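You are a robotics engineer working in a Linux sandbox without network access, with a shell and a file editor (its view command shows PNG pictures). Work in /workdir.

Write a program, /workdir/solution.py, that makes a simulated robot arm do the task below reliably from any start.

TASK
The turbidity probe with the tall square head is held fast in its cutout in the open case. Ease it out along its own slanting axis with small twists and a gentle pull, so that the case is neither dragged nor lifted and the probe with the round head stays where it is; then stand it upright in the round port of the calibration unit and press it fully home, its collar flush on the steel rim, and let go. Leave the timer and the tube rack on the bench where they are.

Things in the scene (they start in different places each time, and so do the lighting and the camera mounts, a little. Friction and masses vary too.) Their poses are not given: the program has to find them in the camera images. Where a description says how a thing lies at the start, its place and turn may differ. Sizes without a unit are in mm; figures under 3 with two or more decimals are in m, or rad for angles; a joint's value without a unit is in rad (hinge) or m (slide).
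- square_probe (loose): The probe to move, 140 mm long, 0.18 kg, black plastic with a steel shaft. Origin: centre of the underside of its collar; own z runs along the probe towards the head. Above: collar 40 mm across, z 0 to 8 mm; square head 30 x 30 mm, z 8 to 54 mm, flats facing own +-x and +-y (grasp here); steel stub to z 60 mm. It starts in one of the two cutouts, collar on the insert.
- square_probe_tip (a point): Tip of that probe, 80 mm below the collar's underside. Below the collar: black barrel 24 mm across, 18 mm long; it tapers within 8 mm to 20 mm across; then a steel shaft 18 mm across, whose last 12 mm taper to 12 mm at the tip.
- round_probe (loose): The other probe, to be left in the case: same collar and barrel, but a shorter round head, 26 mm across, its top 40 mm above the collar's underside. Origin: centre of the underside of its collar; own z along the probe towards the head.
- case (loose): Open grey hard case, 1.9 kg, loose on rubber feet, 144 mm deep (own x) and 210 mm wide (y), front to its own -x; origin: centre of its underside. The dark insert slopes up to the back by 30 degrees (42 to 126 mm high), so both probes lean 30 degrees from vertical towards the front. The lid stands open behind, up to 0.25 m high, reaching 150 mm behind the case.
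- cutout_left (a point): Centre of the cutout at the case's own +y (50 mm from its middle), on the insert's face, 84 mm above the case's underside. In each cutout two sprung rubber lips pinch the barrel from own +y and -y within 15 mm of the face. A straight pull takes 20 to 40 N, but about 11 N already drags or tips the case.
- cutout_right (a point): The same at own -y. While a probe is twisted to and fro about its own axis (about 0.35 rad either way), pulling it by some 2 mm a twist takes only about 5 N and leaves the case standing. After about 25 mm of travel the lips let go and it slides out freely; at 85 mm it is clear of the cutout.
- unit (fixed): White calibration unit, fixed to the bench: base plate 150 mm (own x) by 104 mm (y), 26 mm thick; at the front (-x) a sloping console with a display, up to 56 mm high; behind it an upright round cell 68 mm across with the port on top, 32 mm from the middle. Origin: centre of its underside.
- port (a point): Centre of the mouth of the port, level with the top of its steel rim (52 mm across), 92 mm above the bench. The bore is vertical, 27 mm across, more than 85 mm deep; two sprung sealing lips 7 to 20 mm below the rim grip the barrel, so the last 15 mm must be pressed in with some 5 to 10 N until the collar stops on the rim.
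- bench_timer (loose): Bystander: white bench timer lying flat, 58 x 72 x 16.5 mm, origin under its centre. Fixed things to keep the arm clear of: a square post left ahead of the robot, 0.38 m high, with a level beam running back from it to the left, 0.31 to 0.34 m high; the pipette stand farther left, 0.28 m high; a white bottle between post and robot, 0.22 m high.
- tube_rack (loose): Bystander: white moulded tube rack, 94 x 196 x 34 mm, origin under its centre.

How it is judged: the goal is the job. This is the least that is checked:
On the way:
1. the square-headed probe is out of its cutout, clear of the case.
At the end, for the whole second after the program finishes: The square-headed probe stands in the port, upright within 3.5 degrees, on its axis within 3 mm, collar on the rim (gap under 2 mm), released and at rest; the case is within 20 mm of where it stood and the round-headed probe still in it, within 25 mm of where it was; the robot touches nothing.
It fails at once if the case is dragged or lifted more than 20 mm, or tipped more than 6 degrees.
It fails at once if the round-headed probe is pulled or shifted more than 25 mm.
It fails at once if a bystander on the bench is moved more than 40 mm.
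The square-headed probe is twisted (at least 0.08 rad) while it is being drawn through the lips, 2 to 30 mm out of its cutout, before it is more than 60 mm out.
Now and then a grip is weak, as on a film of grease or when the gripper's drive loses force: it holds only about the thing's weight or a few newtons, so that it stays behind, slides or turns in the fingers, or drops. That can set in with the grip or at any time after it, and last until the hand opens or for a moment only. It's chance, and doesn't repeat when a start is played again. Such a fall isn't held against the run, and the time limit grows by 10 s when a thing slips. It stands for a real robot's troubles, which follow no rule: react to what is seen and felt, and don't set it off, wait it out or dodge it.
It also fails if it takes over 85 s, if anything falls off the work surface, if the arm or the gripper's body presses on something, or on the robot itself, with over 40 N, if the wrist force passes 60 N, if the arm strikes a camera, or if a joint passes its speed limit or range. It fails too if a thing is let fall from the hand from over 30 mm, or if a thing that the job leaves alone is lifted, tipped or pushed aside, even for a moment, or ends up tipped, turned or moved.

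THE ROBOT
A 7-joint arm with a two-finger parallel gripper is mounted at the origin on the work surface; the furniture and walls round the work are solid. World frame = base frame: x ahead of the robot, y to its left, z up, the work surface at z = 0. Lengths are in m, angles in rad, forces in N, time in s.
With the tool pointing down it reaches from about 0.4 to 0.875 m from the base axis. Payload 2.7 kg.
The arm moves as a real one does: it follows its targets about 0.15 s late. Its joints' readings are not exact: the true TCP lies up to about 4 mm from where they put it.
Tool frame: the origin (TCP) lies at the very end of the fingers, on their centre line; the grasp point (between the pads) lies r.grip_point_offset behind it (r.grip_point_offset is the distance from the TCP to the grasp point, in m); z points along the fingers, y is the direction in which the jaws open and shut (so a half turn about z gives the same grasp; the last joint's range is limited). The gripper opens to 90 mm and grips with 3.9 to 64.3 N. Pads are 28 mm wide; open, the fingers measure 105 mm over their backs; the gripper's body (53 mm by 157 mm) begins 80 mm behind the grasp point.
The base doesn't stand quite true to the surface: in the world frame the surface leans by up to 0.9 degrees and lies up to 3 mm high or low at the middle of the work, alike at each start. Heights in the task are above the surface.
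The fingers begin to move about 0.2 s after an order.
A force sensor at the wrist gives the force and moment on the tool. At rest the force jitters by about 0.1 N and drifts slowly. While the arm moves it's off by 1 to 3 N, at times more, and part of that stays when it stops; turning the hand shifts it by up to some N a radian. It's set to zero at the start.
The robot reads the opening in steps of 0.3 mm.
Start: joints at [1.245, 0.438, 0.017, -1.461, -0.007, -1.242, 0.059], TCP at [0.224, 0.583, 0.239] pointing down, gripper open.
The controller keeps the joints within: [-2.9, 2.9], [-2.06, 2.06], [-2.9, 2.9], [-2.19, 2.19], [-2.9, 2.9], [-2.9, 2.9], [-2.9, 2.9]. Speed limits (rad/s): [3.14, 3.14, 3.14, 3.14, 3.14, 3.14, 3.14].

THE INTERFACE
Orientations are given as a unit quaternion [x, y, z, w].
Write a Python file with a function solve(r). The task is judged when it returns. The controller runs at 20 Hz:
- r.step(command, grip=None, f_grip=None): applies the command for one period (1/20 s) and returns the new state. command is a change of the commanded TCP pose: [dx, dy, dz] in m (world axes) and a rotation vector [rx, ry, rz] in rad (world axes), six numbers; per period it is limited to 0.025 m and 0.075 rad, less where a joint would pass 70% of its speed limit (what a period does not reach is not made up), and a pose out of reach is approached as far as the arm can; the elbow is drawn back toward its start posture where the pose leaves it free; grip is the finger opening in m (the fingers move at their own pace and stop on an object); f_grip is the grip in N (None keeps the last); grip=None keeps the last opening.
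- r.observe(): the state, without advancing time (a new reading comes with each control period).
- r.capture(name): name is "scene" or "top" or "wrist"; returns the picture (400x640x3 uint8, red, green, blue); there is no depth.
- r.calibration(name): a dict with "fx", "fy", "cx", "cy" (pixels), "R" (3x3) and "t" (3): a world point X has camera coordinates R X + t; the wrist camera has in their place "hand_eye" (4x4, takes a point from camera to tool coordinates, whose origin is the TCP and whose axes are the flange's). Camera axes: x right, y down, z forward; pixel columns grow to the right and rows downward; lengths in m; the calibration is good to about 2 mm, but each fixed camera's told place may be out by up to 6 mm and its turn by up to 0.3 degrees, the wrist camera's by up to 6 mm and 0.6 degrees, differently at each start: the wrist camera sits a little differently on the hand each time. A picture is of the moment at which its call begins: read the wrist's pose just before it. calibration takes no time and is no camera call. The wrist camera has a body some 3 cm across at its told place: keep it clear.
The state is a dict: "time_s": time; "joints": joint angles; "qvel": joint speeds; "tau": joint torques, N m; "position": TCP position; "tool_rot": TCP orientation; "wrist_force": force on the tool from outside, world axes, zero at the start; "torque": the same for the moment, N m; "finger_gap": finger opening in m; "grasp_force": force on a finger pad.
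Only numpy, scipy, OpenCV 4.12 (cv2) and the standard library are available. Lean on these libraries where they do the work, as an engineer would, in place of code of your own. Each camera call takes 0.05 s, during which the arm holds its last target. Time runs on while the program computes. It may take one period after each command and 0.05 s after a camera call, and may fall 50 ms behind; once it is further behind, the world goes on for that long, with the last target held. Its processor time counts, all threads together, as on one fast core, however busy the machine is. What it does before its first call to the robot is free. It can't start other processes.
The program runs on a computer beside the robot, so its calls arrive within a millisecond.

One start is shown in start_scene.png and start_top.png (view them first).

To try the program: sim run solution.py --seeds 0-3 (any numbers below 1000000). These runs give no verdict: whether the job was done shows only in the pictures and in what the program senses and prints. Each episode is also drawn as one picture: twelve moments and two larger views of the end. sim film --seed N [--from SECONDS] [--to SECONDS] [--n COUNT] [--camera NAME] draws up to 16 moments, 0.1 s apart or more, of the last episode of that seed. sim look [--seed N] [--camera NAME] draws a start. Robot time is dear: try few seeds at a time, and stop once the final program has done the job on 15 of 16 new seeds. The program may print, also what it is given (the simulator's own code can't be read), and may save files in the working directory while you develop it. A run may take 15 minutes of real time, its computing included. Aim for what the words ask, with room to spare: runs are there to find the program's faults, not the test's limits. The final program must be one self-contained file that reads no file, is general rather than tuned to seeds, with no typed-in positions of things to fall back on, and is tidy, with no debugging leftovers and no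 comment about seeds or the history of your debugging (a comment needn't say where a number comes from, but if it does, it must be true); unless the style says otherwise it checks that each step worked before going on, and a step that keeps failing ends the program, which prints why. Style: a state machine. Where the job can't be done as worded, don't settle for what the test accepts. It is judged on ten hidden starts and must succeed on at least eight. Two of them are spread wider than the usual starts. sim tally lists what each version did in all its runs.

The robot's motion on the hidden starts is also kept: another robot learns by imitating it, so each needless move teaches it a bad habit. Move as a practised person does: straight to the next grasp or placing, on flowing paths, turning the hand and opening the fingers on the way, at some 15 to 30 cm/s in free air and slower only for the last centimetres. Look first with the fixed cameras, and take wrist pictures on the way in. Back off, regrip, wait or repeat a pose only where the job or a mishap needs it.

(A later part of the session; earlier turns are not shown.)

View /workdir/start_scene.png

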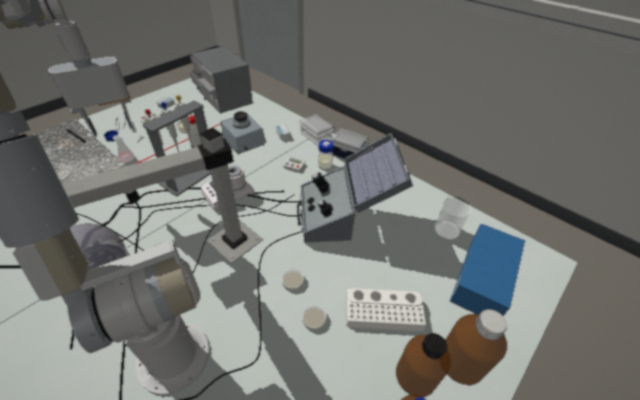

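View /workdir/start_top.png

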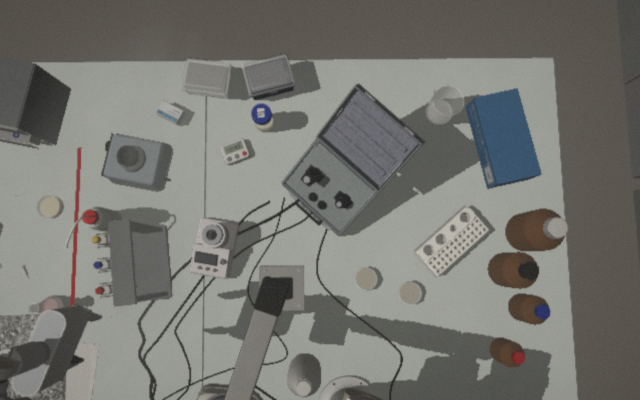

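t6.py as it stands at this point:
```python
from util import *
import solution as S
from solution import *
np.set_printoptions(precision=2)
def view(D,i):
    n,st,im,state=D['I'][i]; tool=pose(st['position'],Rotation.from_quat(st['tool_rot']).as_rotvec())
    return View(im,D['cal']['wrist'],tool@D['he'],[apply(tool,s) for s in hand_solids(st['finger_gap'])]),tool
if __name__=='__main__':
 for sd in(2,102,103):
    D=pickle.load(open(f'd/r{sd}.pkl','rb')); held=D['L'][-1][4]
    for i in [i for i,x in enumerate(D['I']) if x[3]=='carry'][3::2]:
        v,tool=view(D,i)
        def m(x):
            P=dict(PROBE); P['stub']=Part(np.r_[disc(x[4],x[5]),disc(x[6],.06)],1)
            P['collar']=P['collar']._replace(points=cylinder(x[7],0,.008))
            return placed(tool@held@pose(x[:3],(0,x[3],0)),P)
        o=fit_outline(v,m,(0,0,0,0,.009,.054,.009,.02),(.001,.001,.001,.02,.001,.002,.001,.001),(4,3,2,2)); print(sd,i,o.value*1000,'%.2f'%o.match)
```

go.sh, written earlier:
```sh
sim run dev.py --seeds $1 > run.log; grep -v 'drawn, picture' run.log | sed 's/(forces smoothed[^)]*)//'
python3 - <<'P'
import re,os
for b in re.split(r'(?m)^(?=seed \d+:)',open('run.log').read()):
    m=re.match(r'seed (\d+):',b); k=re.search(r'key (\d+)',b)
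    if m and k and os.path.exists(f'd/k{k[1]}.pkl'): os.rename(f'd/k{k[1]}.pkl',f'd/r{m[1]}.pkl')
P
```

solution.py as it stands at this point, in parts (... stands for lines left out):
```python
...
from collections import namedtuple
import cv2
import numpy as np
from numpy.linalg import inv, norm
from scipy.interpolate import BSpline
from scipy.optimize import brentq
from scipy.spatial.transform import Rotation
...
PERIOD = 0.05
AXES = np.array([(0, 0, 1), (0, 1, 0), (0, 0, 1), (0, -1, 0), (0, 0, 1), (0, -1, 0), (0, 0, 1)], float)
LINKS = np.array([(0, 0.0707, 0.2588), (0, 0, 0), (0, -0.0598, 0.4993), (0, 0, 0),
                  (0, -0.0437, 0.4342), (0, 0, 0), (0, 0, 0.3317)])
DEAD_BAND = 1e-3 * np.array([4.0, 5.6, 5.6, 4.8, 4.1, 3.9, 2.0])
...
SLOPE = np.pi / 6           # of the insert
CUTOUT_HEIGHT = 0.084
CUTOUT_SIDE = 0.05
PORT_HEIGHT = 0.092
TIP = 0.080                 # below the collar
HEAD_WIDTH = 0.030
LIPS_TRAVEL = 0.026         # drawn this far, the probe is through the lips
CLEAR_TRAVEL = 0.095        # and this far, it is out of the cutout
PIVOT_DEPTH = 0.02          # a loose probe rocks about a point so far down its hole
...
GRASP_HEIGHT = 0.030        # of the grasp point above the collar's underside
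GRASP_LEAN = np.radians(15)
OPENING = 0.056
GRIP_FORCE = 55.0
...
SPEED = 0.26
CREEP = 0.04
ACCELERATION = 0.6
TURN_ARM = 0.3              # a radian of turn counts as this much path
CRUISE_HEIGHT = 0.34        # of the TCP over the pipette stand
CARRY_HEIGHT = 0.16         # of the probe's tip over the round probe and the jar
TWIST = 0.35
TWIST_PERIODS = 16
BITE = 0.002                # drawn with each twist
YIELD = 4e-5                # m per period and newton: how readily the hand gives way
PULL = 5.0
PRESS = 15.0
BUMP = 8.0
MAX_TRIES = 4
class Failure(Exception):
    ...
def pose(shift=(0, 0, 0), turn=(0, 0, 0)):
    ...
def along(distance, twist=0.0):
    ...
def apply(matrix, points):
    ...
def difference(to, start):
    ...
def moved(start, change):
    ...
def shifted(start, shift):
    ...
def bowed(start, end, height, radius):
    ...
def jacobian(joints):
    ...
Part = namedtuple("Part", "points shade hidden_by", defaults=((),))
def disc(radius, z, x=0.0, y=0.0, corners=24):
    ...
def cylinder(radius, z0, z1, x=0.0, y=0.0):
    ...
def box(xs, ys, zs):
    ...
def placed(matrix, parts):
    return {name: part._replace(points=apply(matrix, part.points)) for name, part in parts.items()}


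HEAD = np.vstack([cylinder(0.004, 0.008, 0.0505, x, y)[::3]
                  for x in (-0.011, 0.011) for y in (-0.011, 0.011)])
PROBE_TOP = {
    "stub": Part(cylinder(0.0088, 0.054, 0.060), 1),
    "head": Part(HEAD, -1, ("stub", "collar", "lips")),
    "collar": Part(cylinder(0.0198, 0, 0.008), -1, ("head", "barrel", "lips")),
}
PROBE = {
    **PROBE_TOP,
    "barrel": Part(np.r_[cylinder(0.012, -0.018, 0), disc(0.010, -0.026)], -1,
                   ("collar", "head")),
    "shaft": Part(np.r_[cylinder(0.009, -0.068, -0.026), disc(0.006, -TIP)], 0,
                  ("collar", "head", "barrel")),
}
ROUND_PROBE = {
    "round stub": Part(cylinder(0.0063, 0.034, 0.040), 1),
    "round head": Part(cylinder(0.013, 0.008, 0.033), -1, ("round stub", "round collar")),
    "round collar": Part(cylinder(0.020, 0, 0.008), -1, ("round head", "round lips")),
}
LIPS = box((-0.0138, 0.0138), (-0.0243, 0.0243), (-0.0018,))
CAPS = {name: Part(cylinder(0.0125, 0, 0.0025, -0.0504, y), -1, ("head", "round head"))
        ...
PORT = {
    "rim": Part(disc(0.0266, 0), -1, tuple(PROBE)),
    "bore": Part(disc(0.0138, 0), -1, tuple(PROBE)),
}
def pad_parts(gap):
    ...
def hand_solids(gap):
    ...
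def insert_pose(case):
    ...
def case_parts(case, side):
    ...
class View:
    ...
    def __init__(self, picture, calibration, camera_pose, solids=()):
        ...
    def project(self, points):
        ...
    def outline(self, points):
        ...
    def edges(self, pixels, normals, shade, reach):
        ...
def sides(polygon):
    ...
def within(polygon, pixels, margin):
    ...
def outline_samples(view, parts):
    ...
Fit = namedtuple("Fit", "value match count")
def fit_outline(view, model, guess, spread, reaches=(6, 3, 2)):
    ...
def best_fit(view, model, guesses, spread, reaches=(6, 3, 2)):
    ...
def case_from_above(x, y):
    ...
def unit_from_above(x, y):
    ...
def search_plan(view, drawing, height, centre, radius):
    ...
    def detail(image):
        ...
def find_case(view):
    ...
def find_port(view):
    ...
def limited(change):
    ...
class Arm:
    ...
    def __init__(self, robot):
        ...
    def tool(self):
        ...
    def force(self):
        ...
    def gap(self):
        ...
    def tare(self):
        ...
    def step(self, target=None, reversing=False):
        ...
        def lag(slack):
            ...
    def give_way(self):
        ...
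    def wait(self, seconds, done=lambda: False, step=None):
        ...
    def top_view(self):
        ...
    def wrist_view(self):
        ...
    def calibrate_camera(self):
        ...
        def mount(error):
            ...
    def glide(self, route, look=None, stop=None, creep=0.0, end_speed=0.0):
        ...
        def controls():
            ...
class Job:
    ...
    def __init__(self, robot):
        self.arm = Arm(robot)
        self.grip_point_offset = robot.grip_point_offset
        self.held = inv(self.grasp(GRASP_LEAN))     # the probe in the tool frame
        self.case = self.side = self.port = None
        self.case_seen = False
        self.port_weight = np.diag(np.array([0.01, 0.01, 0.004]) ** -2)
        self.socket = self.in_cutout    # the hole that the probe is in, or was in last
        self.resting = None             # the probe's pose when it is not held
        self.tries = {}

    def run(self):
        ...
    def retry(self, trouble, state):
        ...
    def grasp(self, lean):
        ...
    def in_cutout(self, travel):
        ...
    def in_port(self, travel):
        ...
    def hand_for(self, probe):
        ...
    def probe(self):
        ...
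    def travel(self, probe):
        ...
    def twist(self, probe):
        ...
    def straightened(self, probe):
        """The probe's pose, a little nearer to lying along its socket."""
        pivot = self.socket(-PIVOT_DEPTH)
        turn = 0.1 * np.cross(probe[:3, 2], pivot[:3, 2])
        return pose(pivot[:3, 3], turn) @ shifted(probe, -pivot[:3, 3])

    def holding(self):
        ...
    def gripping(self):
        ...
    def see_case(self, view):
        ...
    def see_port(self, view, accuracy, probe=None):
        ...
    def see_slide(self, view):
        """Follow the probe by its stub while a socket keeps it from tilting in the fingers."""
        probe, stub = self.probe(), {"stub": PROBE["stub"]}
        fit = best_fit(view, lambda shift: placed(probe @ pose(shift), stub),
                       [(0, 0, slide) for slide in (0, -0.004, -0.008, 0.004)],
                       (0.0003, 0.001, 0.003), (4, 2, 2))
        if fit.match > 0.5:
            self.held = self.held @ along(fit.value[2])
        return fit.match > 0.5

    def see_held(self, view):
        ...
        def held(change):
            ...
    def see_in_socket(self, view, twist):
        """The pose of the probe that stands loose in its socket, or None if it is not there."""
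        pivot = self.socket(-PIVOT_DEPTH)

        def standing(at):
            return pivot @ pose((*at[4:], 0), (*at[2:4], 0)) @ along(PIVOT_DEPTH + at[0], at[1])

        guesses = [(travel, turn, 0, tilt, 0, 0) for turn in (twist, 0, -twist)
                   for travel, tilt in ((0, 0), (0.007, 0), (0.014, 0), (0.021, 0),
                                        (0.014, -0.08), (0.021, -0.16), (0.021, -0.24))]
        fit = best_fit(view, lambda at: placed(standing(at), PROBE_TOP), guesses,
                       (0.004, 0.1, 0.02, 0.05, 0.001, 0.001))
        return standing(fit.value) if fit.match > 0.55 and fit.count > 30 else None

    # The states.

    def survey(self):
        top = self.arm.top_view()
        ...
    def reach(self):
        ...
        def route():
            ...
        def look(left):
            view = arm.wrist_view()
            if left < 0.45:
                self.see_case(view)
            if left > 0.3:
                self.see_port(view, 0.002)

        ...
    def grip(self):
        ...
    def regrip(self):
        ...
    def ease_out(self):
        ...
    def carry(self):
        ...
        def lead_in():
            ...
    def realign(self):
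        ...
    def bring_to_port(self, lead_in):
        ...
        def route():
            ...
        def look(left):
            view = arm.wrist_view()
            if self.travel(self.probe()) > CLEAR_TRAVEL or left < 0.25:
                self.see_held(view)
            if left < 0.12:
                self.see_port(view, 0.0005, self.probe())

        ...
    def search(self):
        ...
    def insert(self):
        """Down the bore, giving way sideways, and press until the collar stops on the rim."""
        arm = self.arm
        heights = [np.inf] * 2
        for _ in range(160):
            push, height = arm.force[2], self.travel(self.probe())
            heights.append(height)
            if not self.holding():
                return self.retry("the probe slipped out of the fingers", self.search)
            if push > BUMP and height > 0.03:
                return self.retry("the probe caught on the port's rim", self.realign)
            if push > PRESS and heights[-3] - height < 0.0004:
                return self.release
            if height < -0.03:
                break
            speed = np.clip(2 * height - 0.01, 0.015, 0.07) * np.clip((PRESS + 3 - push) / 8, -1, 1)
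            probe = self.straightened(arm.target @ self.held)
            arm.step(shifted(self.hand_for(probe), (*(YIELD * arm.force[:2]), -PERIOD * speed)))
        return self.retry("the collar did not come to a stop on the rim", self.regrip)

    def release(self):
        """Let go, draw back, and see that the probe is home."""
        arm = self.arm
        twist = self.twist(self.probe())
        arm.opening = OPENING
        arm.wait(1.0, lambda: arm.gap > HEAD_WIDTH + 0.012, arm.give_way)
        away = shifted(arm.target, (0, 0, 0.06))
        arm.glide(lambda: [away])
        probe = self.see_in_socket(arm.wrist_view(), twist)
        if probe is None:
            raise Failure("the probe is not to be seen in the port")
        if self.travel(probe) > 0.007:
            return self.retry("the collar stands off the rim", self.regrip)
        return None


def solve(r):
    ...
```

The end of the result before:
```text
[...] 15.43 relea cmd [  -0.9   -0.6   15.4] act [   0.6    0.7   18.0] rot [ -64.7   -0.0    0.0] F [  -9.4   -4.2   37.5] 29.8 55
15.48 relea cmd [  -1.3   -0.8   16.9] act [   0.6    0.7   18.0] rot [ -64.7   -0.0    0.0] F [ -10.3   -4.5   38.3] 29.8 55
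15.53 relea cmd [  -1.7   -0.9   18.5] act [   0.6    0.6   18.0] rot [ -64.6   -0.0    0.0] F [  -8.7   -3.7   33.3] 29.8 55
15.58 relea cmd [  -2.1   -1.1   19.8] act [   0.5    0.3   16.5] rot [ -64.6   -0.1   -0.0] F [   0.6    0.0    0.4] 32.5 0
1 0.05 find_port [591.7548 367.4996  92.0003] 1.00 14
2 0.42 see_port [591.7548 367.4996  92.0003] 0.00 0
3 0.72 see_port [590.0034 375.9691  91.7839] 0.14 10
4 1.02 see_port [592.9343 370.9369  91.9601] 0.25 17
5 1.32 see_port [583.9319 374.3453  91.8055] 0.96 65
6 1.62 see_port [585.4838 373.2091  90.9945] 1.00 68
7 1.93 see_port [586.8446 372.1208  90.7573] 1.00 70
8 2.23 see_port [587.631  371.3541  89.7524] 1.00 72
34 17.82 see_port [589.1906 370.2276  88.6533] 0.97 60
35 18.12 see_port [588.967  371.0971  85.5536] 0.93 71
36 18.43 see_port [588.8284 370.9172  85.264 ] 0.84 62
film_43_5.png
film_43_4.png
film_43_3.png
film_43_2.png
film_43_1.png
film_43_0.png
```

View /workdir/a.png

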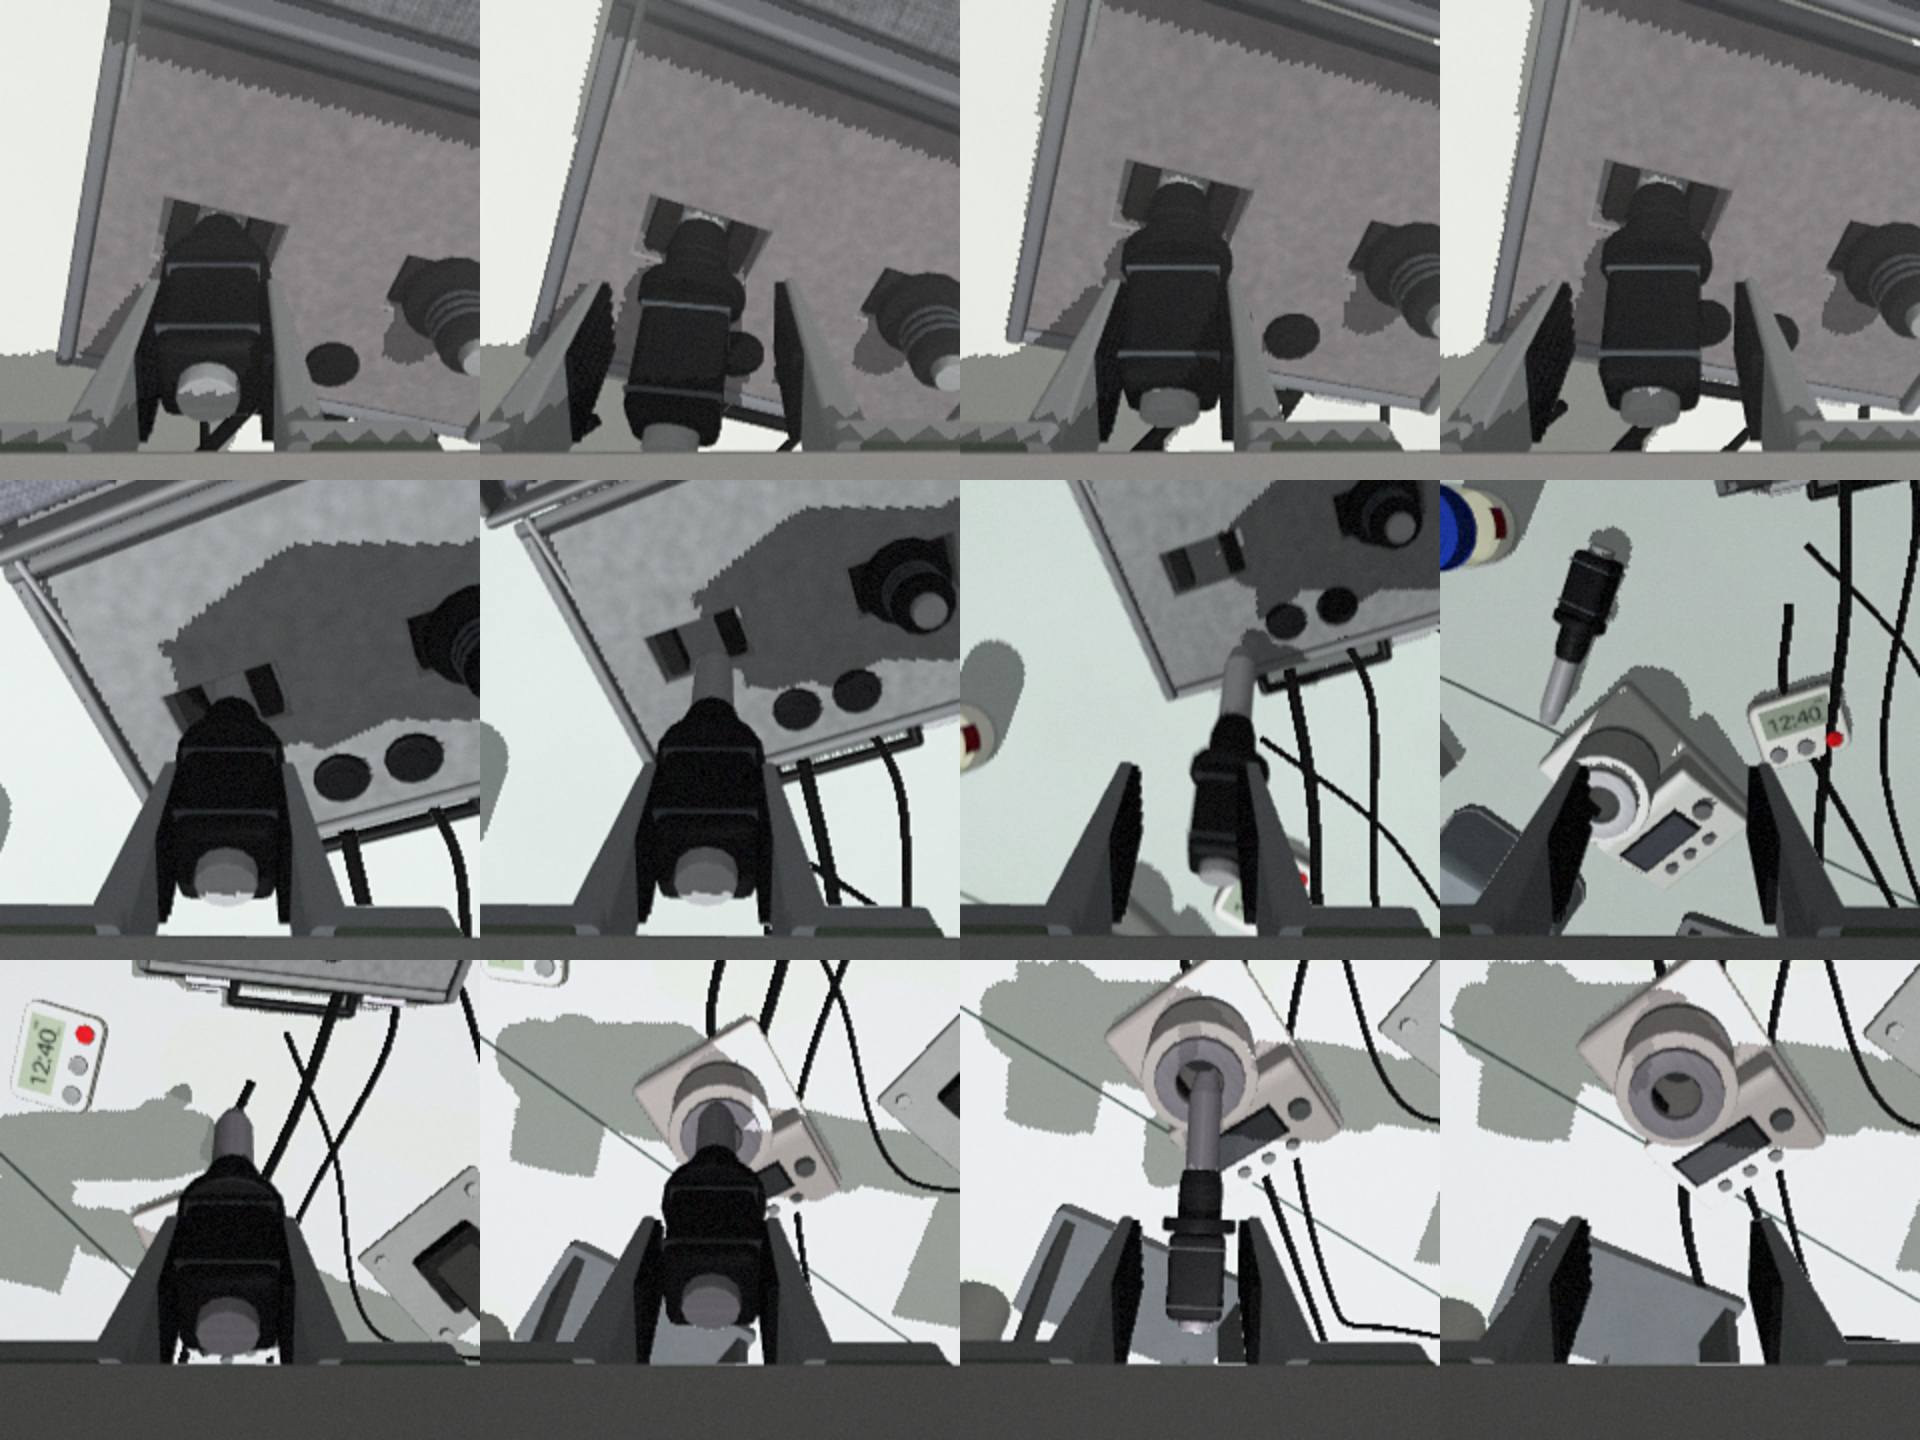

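```bash
cd /workdir; cp d/r1.pkl d/r201.pkl; cp d/r2.pkl d/r202.pkl; cp d/r5.pkl d/r205.pkl; cat > t7.py <<'E'
from t6 import *
def draw(v,im,parts,z=4):
    U=np.vstack([s[2] for s in outline_samples(v,parts)]);c=(U.min(0)+U.max(0))/2;x0=int(c[0]-55);y0=int(np.clip(c[1]-80,0,240))
    im=cv2.resize((255*(im[y0:y0+160,x0:x0+110,::-1]/255.)**.6).astype('u1'),None,fx=z,fy=z,interpolation=cv2.INTER_CUBIC)
    for p in U:
        q=(p-[x0,y0]+.5)*z-.5; cv2.circle(im,(int(round(q[0])),int(round(q[1]))),1,(0,255,0),-1)
    return im
def P(x):
    P=dict(PROBE)
    for k,z in(('b1',x[0]),('b2',x[1])): P[k]=Part(box((.0152,),(-.011,.011),(z-x[2],z+x[2])),1)
    P['stub']=Part(np.r_[disc(.0088,x[3]),disc(.0088,.06)],1)
    return P
if __name__=='__main__':
 o=[]
 for sd in(6,8,10):
    D=pickle.load(open(f'd/r{sd}.pkl','rb')); held=[l for l in D['L'] if l[2]=='carry'][-1][4]
    for i in [i for i,x in enumerate(D['I']) if x[3]=='carry'][3::3]:
        v,tool=view(D,i)
        m=lambda x:placed(tool@held@pose(x[:3],(0,x[3],0)),P(x[4:]))
        f=fit_outline(v,m,(0,0,0,0,.015,.043,.001,.054),(.0005,.001,.0005,.01,.003,.003,.0003,.001),(6,4,3,2,2)); print(sd,i,f.value*1000,'%.2f'%f.match)
    o.append(draw(v,D['I'][i][2],m(f.value)))
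 sh=f.value[4:]
 D=pickle.load(open('d/r201.pkl','rb'));j=Job.__new__(Job); j.case=D['case'];j.side=D['side'];pivot=j.in_cutout(-.02)
 for i in(23,25):
    v,tool=view(D,i); Q=P(sh);Q['shaft']=Q['shaft']._replace(shade=None)
    m=lambda at:placed(pivot @ pose((*at[4:], 0), (*at[2:4], 0)) @ along(PIVOT_DEPTH + at[0], at[1]),Q)
    f=fit_outline(v,m,(.021,.33,0,-.26,0,0),(0.004, 0.1, 0.02, 0.05, 0.001, 0.001));print(f);o.append(draw(v,D['I'][i][2],m(f.value)))
 cv2.imwrite('a.png',np.hstack(o))
E
python3 t7.py
```

View /workdir/a.png

```text
6 28 [-0.11  0.01  0.04 -0.6  15.98 46.32  1.05 53.91] 0.89
6 31 [-0.05 -0.01  0.02 -1.69 15.91 46.18  1.15 53.82] 0.89
8 27 [-0.11  0.    0.09 -1.   15.84 46.03  1.13 53.81] 0.86
8 30 [-0.07 -0.    0.02 -2.94 15.84 45.96  1.08 53.68] 0.90
10 28 [-0.06  0.01  0.06 -2.08 15.98 46.09  1.21 53.85] 0.87
10 31 [-0.07 -0.01  0.06 -2.3  15.75 45.9   1.23 53.71] 0.89
Fit(value=array([ 0.02,  0.33,  0.03, -0.31,  0.  , -0.  ]), match=0.6904761904761905, count=116)
Fit(value=array([ 0.02,  0.35,  0.04, -0.32,  0.  , -0.  ]), match=0.6542553191489362, count=123)
```

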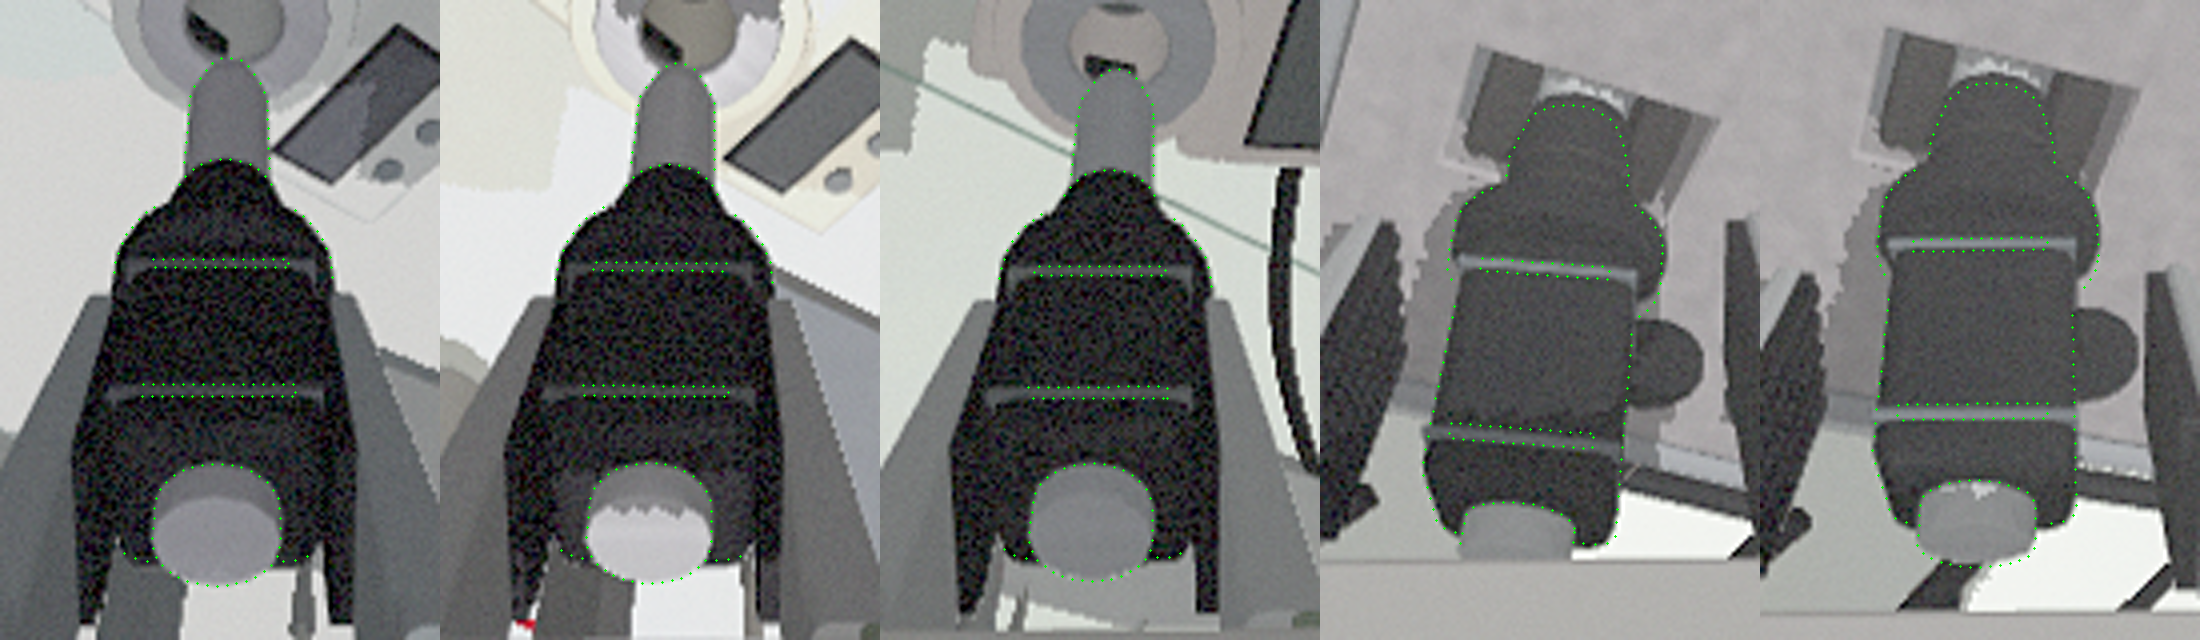

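```bash
cd /workdir; python3 - <<'E'
s=open('solution.py').read()
def rep(a,b):
    global s
    assert s.count(a)==1,a
    s=s.replace(a,b)
rep('''PROBE = {
    **PROBE_TOP,
''','''BANDS = {name: Part(box((0.0152,), (-0.011, 0.011), (z - 0.0011, z + 0.0011)), 1)
         for name, z in (("lower band", 0.016), ("upper band", 0.046))}
PROBE = {
    **PROBE_TOP,
    **BANDS,
''')
rep('''ROUND_PROBE = {''','''PROBE_IN_SOCKET = {**PROBE_TOP, **BANDS, "barrel": PROBE["barrel"]._replace(shade=None)}
ROUND_PROBE = {''')
rep('''        """Follow the probe by its stub while a socket keeps it from tilting in the fingers."""
        probe, stub = self.probe(), {"stub": PROBE["stub"]}
        fit = best_fit(view, lambda shift: placed(probe @ pose(shift), stub),
                       [(0, 0, slide) for slide in (0, -0.004, -0.008, 0.004)],
                       (0.0003, 0.001, 0.003), (4, 2, 2))''','''        """Follow the probe by its stub and bands while a socket keeps it from swinging."""
        probe, marks = self.probe(), {"stub": PROBE["stub"], **BANDS}
        fit = best_fit(view, lambda shift: placed(probe @ pose(shift), marks),
                       [(0, 0, slide / 1000) for slide in (0, -4, 4, -8, 8, -12, -16, -20)],
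                       (0.0005, 0.001, 0.003), (4, 2, 2))''')
rep('''        guesses = [(travel, turn, 0, tilt, 0, 0) for turn in (twist, 0, -twist)
                   for travel, tilt in ((0, 0), (0.007, 0), (0.014, 0), (0.021, 0),
                                        (0.014, -0.08), (0.021, -0.16), (0.021, -0.24))]
        fit = best_fit(view, lambda at: placed(standing(at), PROBE_TOP), guesses,
                       (0.004, 0.1, 0.02, 0.05, 0.001, 0.001))
        return standing(fit.value) if fit.match > 0.55 and fit.count > 30 else None''','''        # The further out it stands, the more it can sag.
        guesses = [(travel, turn, 0, -sag, 0, 0) for turn in (twist, 0)
                   for travel in np.arange(0, 0.05, 0.007)
                   for sag in np.arange(0, min(20 * travel, 0.4) + 0.01, 0.1)]
        fit = best_fit(view, lambda at: placed(standing(at), PROBE_IN_SOCKET), guesses,
                       (0.004, 0.1, 0.02, 0.05, 0.001, 0.001))
        return standing(fit.value) if fit.match > 0.55 and fit.count > 50 else None''')
rep("turn = 0.1 * np.cross","turn = 0.07 * np.cross")
rep("[0.01, 0.01, 0.004]","[0.01, 0.01, 0.002]")
rep("self.see_port(view, 0.002)","self.see_port(view, 0.004)")
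rep("self.see_port(view, 0.0005,","self.see_port(view, 0.001,")
rep("        for _ in range(160):\n","        for count in range(1, 160):\n            if count % 7 == 0:\n                self.see_slide(arm.wrist_view())\n")
rep("""        arm.wait(1.0, lambda: arm.gap > HEAD_WIDTH + 0.012, arm.give_way)
""","""        arm.step(shifted(arm.target, 0.7 * (arm.tool - arm.target)[:3, 3]))     # ease the press
        arm.wait(1.0, lambda: arm.gap > HEAD_WIDTH + 0.012)
""")
open('solution.py','w').write(s)
E
sed -i "s/^SC=.*/SC={0:('ease_out',4.5,'weak'),1:('ease_out',6.3,'weak'),2:('ease_out',7.1,'drop'),3:('carry',.05,'weak'),4:('insert',.1,'drop')}/" hook.py; bash go.sh 0-4; python3 summ.py 0 1 2 3 4
```

```text
seed 0: ran (22.35 s, 0.05 s of it while the program computed)
  peaks : {'wrist_N': 20.84, 'joint_speed': 0.33}
  printed:
    9.4 s: the head slipped in the fingers
    key 78847 survey@0.0 reach@0.1 grip@4.0 ease_out@4.6 regrip@9.4 grip@10.2 ease_out@10.8 carry@15.1 insert@17.3 release@19.9
seed 1: ran (22.13 s, 0.13 s of it while the program computed)
  peaks : {'wrist_N': 18.27, 'joint_speed': 0.27}
  printed:
    10.8 s: the head slipped in the fingers
    key 14549 survey@0.0 reach@0.2 grip@3.8 ease_out@4.3 regrip@10.9 grip@11.9 ease_out@12.5 carry@15.0 insert@17.0 release@19.7
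seed 2: ran (16.11 s, 0.71 s of it while the program computed)
  peaks : {'wrist_N': 9.66, 'joint_speed': 0.32}
  printed:
    12.0 s: the head slipped in the fingers
    13.9 s: the fingers have no firm hold on the head
    FAILURE the probe is no longer to be seen
    key 27544 survey@0.0 reach@0.2 grip@4.1 ease_out@4.6 regrip@12.0 grip@13.4 regrip@13.9
seed 3: ran (20.63 s, 0.08 s of it while the program computed)
  peaks : {'wrist_N': 25.85, 'joint_speed': 0.25}
  printed:
    key 30288 survey@0.0 reach@0.2 grip@4.1 ease_out@4.7 carry@12.1 insert@14.8 release@18.2
seed 4: ran (19.29 s, 0.09 s of it while the program computed)
  peaks : {'wrist_N': 17.98, 'joint_speed': 0.33}
  printed:
    14.7 s: the probe slipped out of the fingers
    key 47849 survey@0.0 reach@0.2 grip@4.1 ease_out@4.6 carry@12.0 insert@13.9 search@14.7 regrip@14.7 grip@16.1 insert@16.7 release@16.9
5 run
0 tw 11 lat rms 1.5 max 5.0 pull mean 3.1 max 10.7 case [ -0.4  -0.3  -0.1] | ins lat 3.8 seat [  0.3   0.8  -0.2] pz 89.4 final h 1.1 m 0.91
1 tw 11 lat rms 2.6 max 7.2 pull mean 2.3 max 10.1 case [ -2.2  -1.5   0.4] | ins lat 3.7 seat [ -0.3   0.9   0.2] pz 89.8 final h 0.4 m 0.94
2 tw 9 lat rms 1.9 max 5.8 pull mean 3.4 max 9.9 case [ -0.6  -0.5  -0.2] | ins lat 0.0 seat [  0.0   0.0   0.0] pz 91.7 final h 12.5 m 0.45
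3 tw 9 lat rms 2.4 max 8.7 pull mean 2.0 max 10.1 case [  0.5   0.5   0.3] | ins lat 3.5 seat [  1.0  -0.2  -3.8] pz 90.5 final h 0.6 m 0.88
4 tw 9 lat rms 2.0 max 5.8 pull mean 3.5 max 9.7 case [ -0.2  -0.3  -0.0] | ins lat 1.3 seat [  0.0  -0.7   1.3] pz 89.8 final h 1.8 m 0.87
```

```bash
cd /workdir; python3 - <<'E'
from t7 import *
D=pickle.load(open('d/r2.pkl','rb'));o=[]
for i in range(len(D['I'])-4,len(D['I'])):
    fs=[f for f in D['F'] if f[0]==i]; b=max(fs,key=lambda f:f[2][1]); print(i,D['I'][i][1]['time_s'],b[1],len(fs),b[2][0]*1000,b[2][1:])
    v,_=view(D,i); o.append(draw(v,D['I'][i][2],{k:Part(*p) for k,p in b[5].items()}))
cv2.imwrite('a.png',np.hstack(o))
E
python3 show.py 2 l 11.6 14.2 2; python3 show.py 4 l 16 17.5 1
```

View /workdir/a.png

```text
24 11.9833 see_slide 1 [-0.04 -0.22  0.03] (0.8484848484848485, 84)
25 12.4833 see_in_socket 62 [  27.39 -263.2   -38.85 -214.59    0.08    0.62] (0.5874125874125874, 84)
26 13.8833 see_slide 8 [0.04 0.01 0.44] (0.3917525773195876, 38)
27 14.4333 see_in_socket 62 [  12.45 -243.96  -17.51  -50.99    0.14    0.52] (0.453416149068323, 73)
11.63 ease_ cmd [  -1.9   -0.7   20.2] act [  -2.0    0.1   19.3] rot [   6.9   -0.1   -0.0] F [  -0.4   -0.7   -2.5] 29.8 55
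11.73 ease_ cmd [  -1.9   -0.8   20.9] act [  -2.2    0.2   20.2] rot [  -0.4   -0.1   -0.0] F [  -1.0    0.3   -1.7] 29.8 55
11.83 ease_ cmd [  -2.0   -0.7   21.5] act [  -2.4    0.3   21.2] rot [  -7.6   -0.1   -0.0] F [  -0.3   -0.2   -2.1] 30.1 4
11.93 ease_ cmd [  -2.0   -0.8   21.7] act [  -2.5    0.3   22.0] rot [ -13.7   -0.1   -0.0] F [  -0.8    0.4   -1.4] 30.1 4
12.08 regri cmd [  -2.1   -0.7   21.7] act [  -2.2   -0.1   22.7] rot [ -18.7   -0.1   -0.0] F [  -0.9   -0.0   -0.6] 32.5 0
12.18 regri cmd [  -2.2   -0.7   21.6] act [  -1.9   -0.1   22.9] rot [ -19.8   -0.1    0.0] F [  -0.7    0.5   -0.5] 33.0 0
12.28 regri cmd [  -2.2   -0.7   21.6] act [  -1.7   -0.5   23.1] rot [ -20.1   -0.1    0.0] F [  -0.5   -0.2   -0.4] 35.7 0
12.38 regri cmd [  -2.3   -0.7   21.6] act [  -1.8   -0.8   23.2] rot [ -20.3   -0.0    0.0] F [  -0.6   -0.1   -0.3] 46.0 0
12.48 regri cmd [  -2.3   -0.7   21.5] act [  -1.8   -1.0   23.4] rot [ -20.4   -0.0    0.0] F [  -0.5   -0.1   -0.6] 54.6 0
12.93 regri cmd [   0.3   -1.6   21.4] act [   3.2   -2.8   22.4] rot [ -20.7  -11.8   -4.4] F [  -0.4   -0.4   -0.3] 56.1 0
13.03 regri cmd [  -3.9    0.0   23.4] act [   1.8   -1.7   22.8] rot [ -20.2  -11.9   -4.1] F [  -0.6   -0.1   -0.5] 56.1 0
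13.13 regri cmd [  -6.3    1.0   24.5] act [  -1.0    0.4   23.9] rot [ -18.9  -12.1   -3.4] F [  -0.6   -0.1   -0.1] 56.1 0
13.23 regri cmd [  -8.2    1.7   25.4] act [  -3.8    1.8   25.1] rot [ -17.7  -12.2   -2.9] F [  -0.7    0.0   -0.3] 56.1 0
13.33 regri cmd [  -9.9    2.4   26.2] act [  -5.9    1.9   25.8] rot [ -16.7  -12.3   -2.7] F [  -0.6   -0.0   -0.5] 56.1 0
13.43 grip cmd [ -10.0    2.5   26.3] act [  -7.5    2.2   26.5] rot [ -16.0  -12.3   -2.5] F [  -0.7   -0.4   -0.5] 56.1 0
13.53 grip cmd [ -10.0    2.5   26.3] act [  -8.6    2.5   26.9] rot [ -15.6  -12.4   -2.3] F [  -0.8   -0.2   -0.1] 56.1 0
13.63 grip cmd [ -10.0    2.5   26.3] act [  -9.1    2.6   27.1] rot [ -15.5  -12.4   -2.3] F [  -0.3   -0.1   -0.4] 53.4 0
13.73 grip cmd [ -10.0    2.5   26.3] act [  -9.5    2.8   27.3] rot [ -15.4  -12.4   -2.3] F [  -0.1   -0.1   -0.0] 43.1 0
13.83 grip cmd [ -10.0    2.4   26.3] act [  -9.9    3.1   27.5] rot [ -15.3  -12.4   -2.2] F [   0.6    0.9   -0.2] 31.3 0
13.98 regri cmd [  -9.8    2.4   24.9] act [  -9.9    3.1   26.3] rot [ -15.2  -12.4   -2.2] F [   1.1   -1.0   -1.4] 29.8 55
14.08 regri cmd [  -9.7    2.4   24.9] act [  -9.9    3.1   26.2] rot [ -15.2  -12.4   -2.2] F [   0.8   -1.0   -0.2] 29.8 55
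14.18 regri cmd [  -9.7    2.3   24.9] act [ -10.0    3.3   26.2] rot [ -15.2  -12.4   -2.2] F [   0.2    0.2   -0.0] 32.5 0
16.04 regri cmd [-160.9   63.5  107.9] act [-155.5   63.1  115.9] rot [ -13.4   31.4    2.9] F [   0.8   -0.7    1.5] 56.1 0
16.09 regri cmd [-161.7   63.4  106.1] act [-157.0   63.3  113.6] rot [ -13.5   31.4    3.1] F [   0.9   -0.4    1.5] 56.1 0
16.14 regri cmd [-162.2   63.4  105.1] act [-158.2   63.5  111.4] rot [ -13.5   31.4    3.3] F [   0.8   -0.1    2.1] 56.1 0
16.19 grip cmd [-162.2   63.4  105.1] act [-159.4   63.6  109.4] rot [ -13.6   31.4    3.5] F [   0.4   -0.6    2.1] 56.1 0
16.24 grip cmd [-162.2   63.4  105.1] act [-160.4   63.4  107.9] rot [ -13.6   31.4    3.5] F [   0.6   -0.5    2.2] 56.1 0
16.29 grip cmd [-162.2   63.4  105.1] act [-161.0   63.4  106.9] rot [ -13.6   31.4    3.6] F [   0.8   -0.8    1.8] 56.1 0
16.34 grip cmd [-162.2   63.4  105.1] act [-161.3   63.4  106.4] rot [ -13.6   31.4    3.6] F [   0.9   -0.4    1.8] 56.1 0
16.39 grip cmd [-162.2   63.4  105.1] act [-161.5   63.6  106.2] rot [ -13.6   31.4    3.6] F [   1.1   -0.3    2.1] 53.4 0
16.44 grip cmd [-162.2   63.4  105.1] act [-161.5   63.8  106.2] rot [ -13.7   31.4    3.7] F [   1.1   -0.3    2.2] 48.7 0
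16.49 grip cmd [-162.2   63.4  105.1] act [-161.6   63.9  106.2] rot [ -13.7   31.5    3.7] F [   0.2   -0.1    0.1] 43.1 0
16.54 grip cmd [-162.2   63.4  105.1] act [-161.7   63.9  106.2] rot [ -13.7   31.5    3.7] F [   0.1    0.1   -0.0] 37.2 0
16.59 grip cmd [-162.2   63.4  105.1] act [-161.9   63.9  106.2] rot [ -13.7   31.5    3.7] F [   0.4    0.5   -0.2] 31.3 1
16.64 grip cmd [-162.1   63.4  105.1] act [-161.9   63.8  106.1] rot [ -13.7   31.5    3.7] F [   0.4    0.6   -1.4] 29.8 55
16.74 inser cmd [  -0.1   -1.1   -0.1] act [  -0.1   -0.6    1.6] rot [ -63.7   -1.3    3.2] F [   0.8   -0.3   -0.7] 29.8 55
16.79 inser cmd [  -0.1   -1.0   -0.8] act [  -0.1   -0.6    1.6] rot [ -63.8   -1.3    3.2] F [   0.4   -0.7    0.7] 29.8 55
16.84 inser cmd [  -0.0   -1.0   -1.6] act [  -0.0   -0.6    1.4] rot [ -63.9   -1.3    3.2] F [   0.2   -1.0    8.8] 29.8 55
16.89 inser cmd [   0.0   -1.0   -2.3] act [   0.0   -0.7    1.3] rot [ -64.1   -1.3    3.2] F [  -0.9    0.9   16.1] 29.8 55
16.94 relea cmd [  -0.0   -0.9    0.2] act [   0.1   -0.7    1.2] rot [ -64.2   -1.2    3.1] F [  -3.7    1.2   19.2] 29.8 55
16.99 relea cmd [  -0.0   -0.9    0.2] act [   0.1   -0.7    1.2] rot [ -64.2   -1.1    3.0] F [  -3.4    1.9   15.3] 29.8 55
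17.04 relea cmd [  -0.0   -0.9    0.2] act [   0.1   -0.7    1.2] rot [ -64.2   -1.1    2.9] F [  -2.5    2.9   12.1] 29.8 55
17.09 relea cmd [  -0.0   -0.9    0.2] act [   0.1   -0.8    1.2] rot [ -64.3   -1.1    2.9] F [  -2.0    3.3   10.7] 29.8 55
17.14 relea cmd [  -0.0   -0.9    0.2] act [   0.3   -1.8    0.5] rot [ -64.2   -1.1    2.7] F [  -0.4   -0.5   -0.8] 32.5 0
17.19 relea cmd [  -0.0   -0.9    0.2] act [   0.3   -2.5   -0.2] rot [ -64.2   -1.1    2.6] F [   0.3    0.3   -0.4] 37.2 0
17.24 relea cmd [  -0.0   -0.9    0.2] act [  -0.2   -3.0   -0.8] rot [ -64.2   -1.0    2.5] F [   0.5    0.0   -0.3] 42.8 0
17.29 relea cmd [  -0.0   -0.9    1.7] act [  -0.5   -3.4   -1.0] rot [ -64.1   -0.9    2.4] F [   0.0    0.1   -0.1] 48.7 0
17.34 relea cmd [  -0.0   -0.9    4.7] act [  -0.6   -3.7   -0.9] rot [ -64.1   -0.9    2.4] F [   0.2    0.3   -0.1] 53.4 0
17.39 relea cmd [  -0.0   -0.9    9.2] act [  -0.6   -3.6   -0.4] rot [ -64.1   -0.8    2.3] F [   0.5    0.1   -0.1] 55.2 0
17.44 relea cmd [  -0.0   -0.9   15.2] act [  -0.8   -3.0    0.6] rot [ -64.0   -0.7    2.3] F [   0.6    0.3   -0.4] 55.8 0
17.49 relea cmd [  -0.0   -0.9   22.7] act [  -1.4   -2.3    2.1] rot [ -64.0   -0.5    2.3] F [   0.8    0.5   -1.4] 55.8 0
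```

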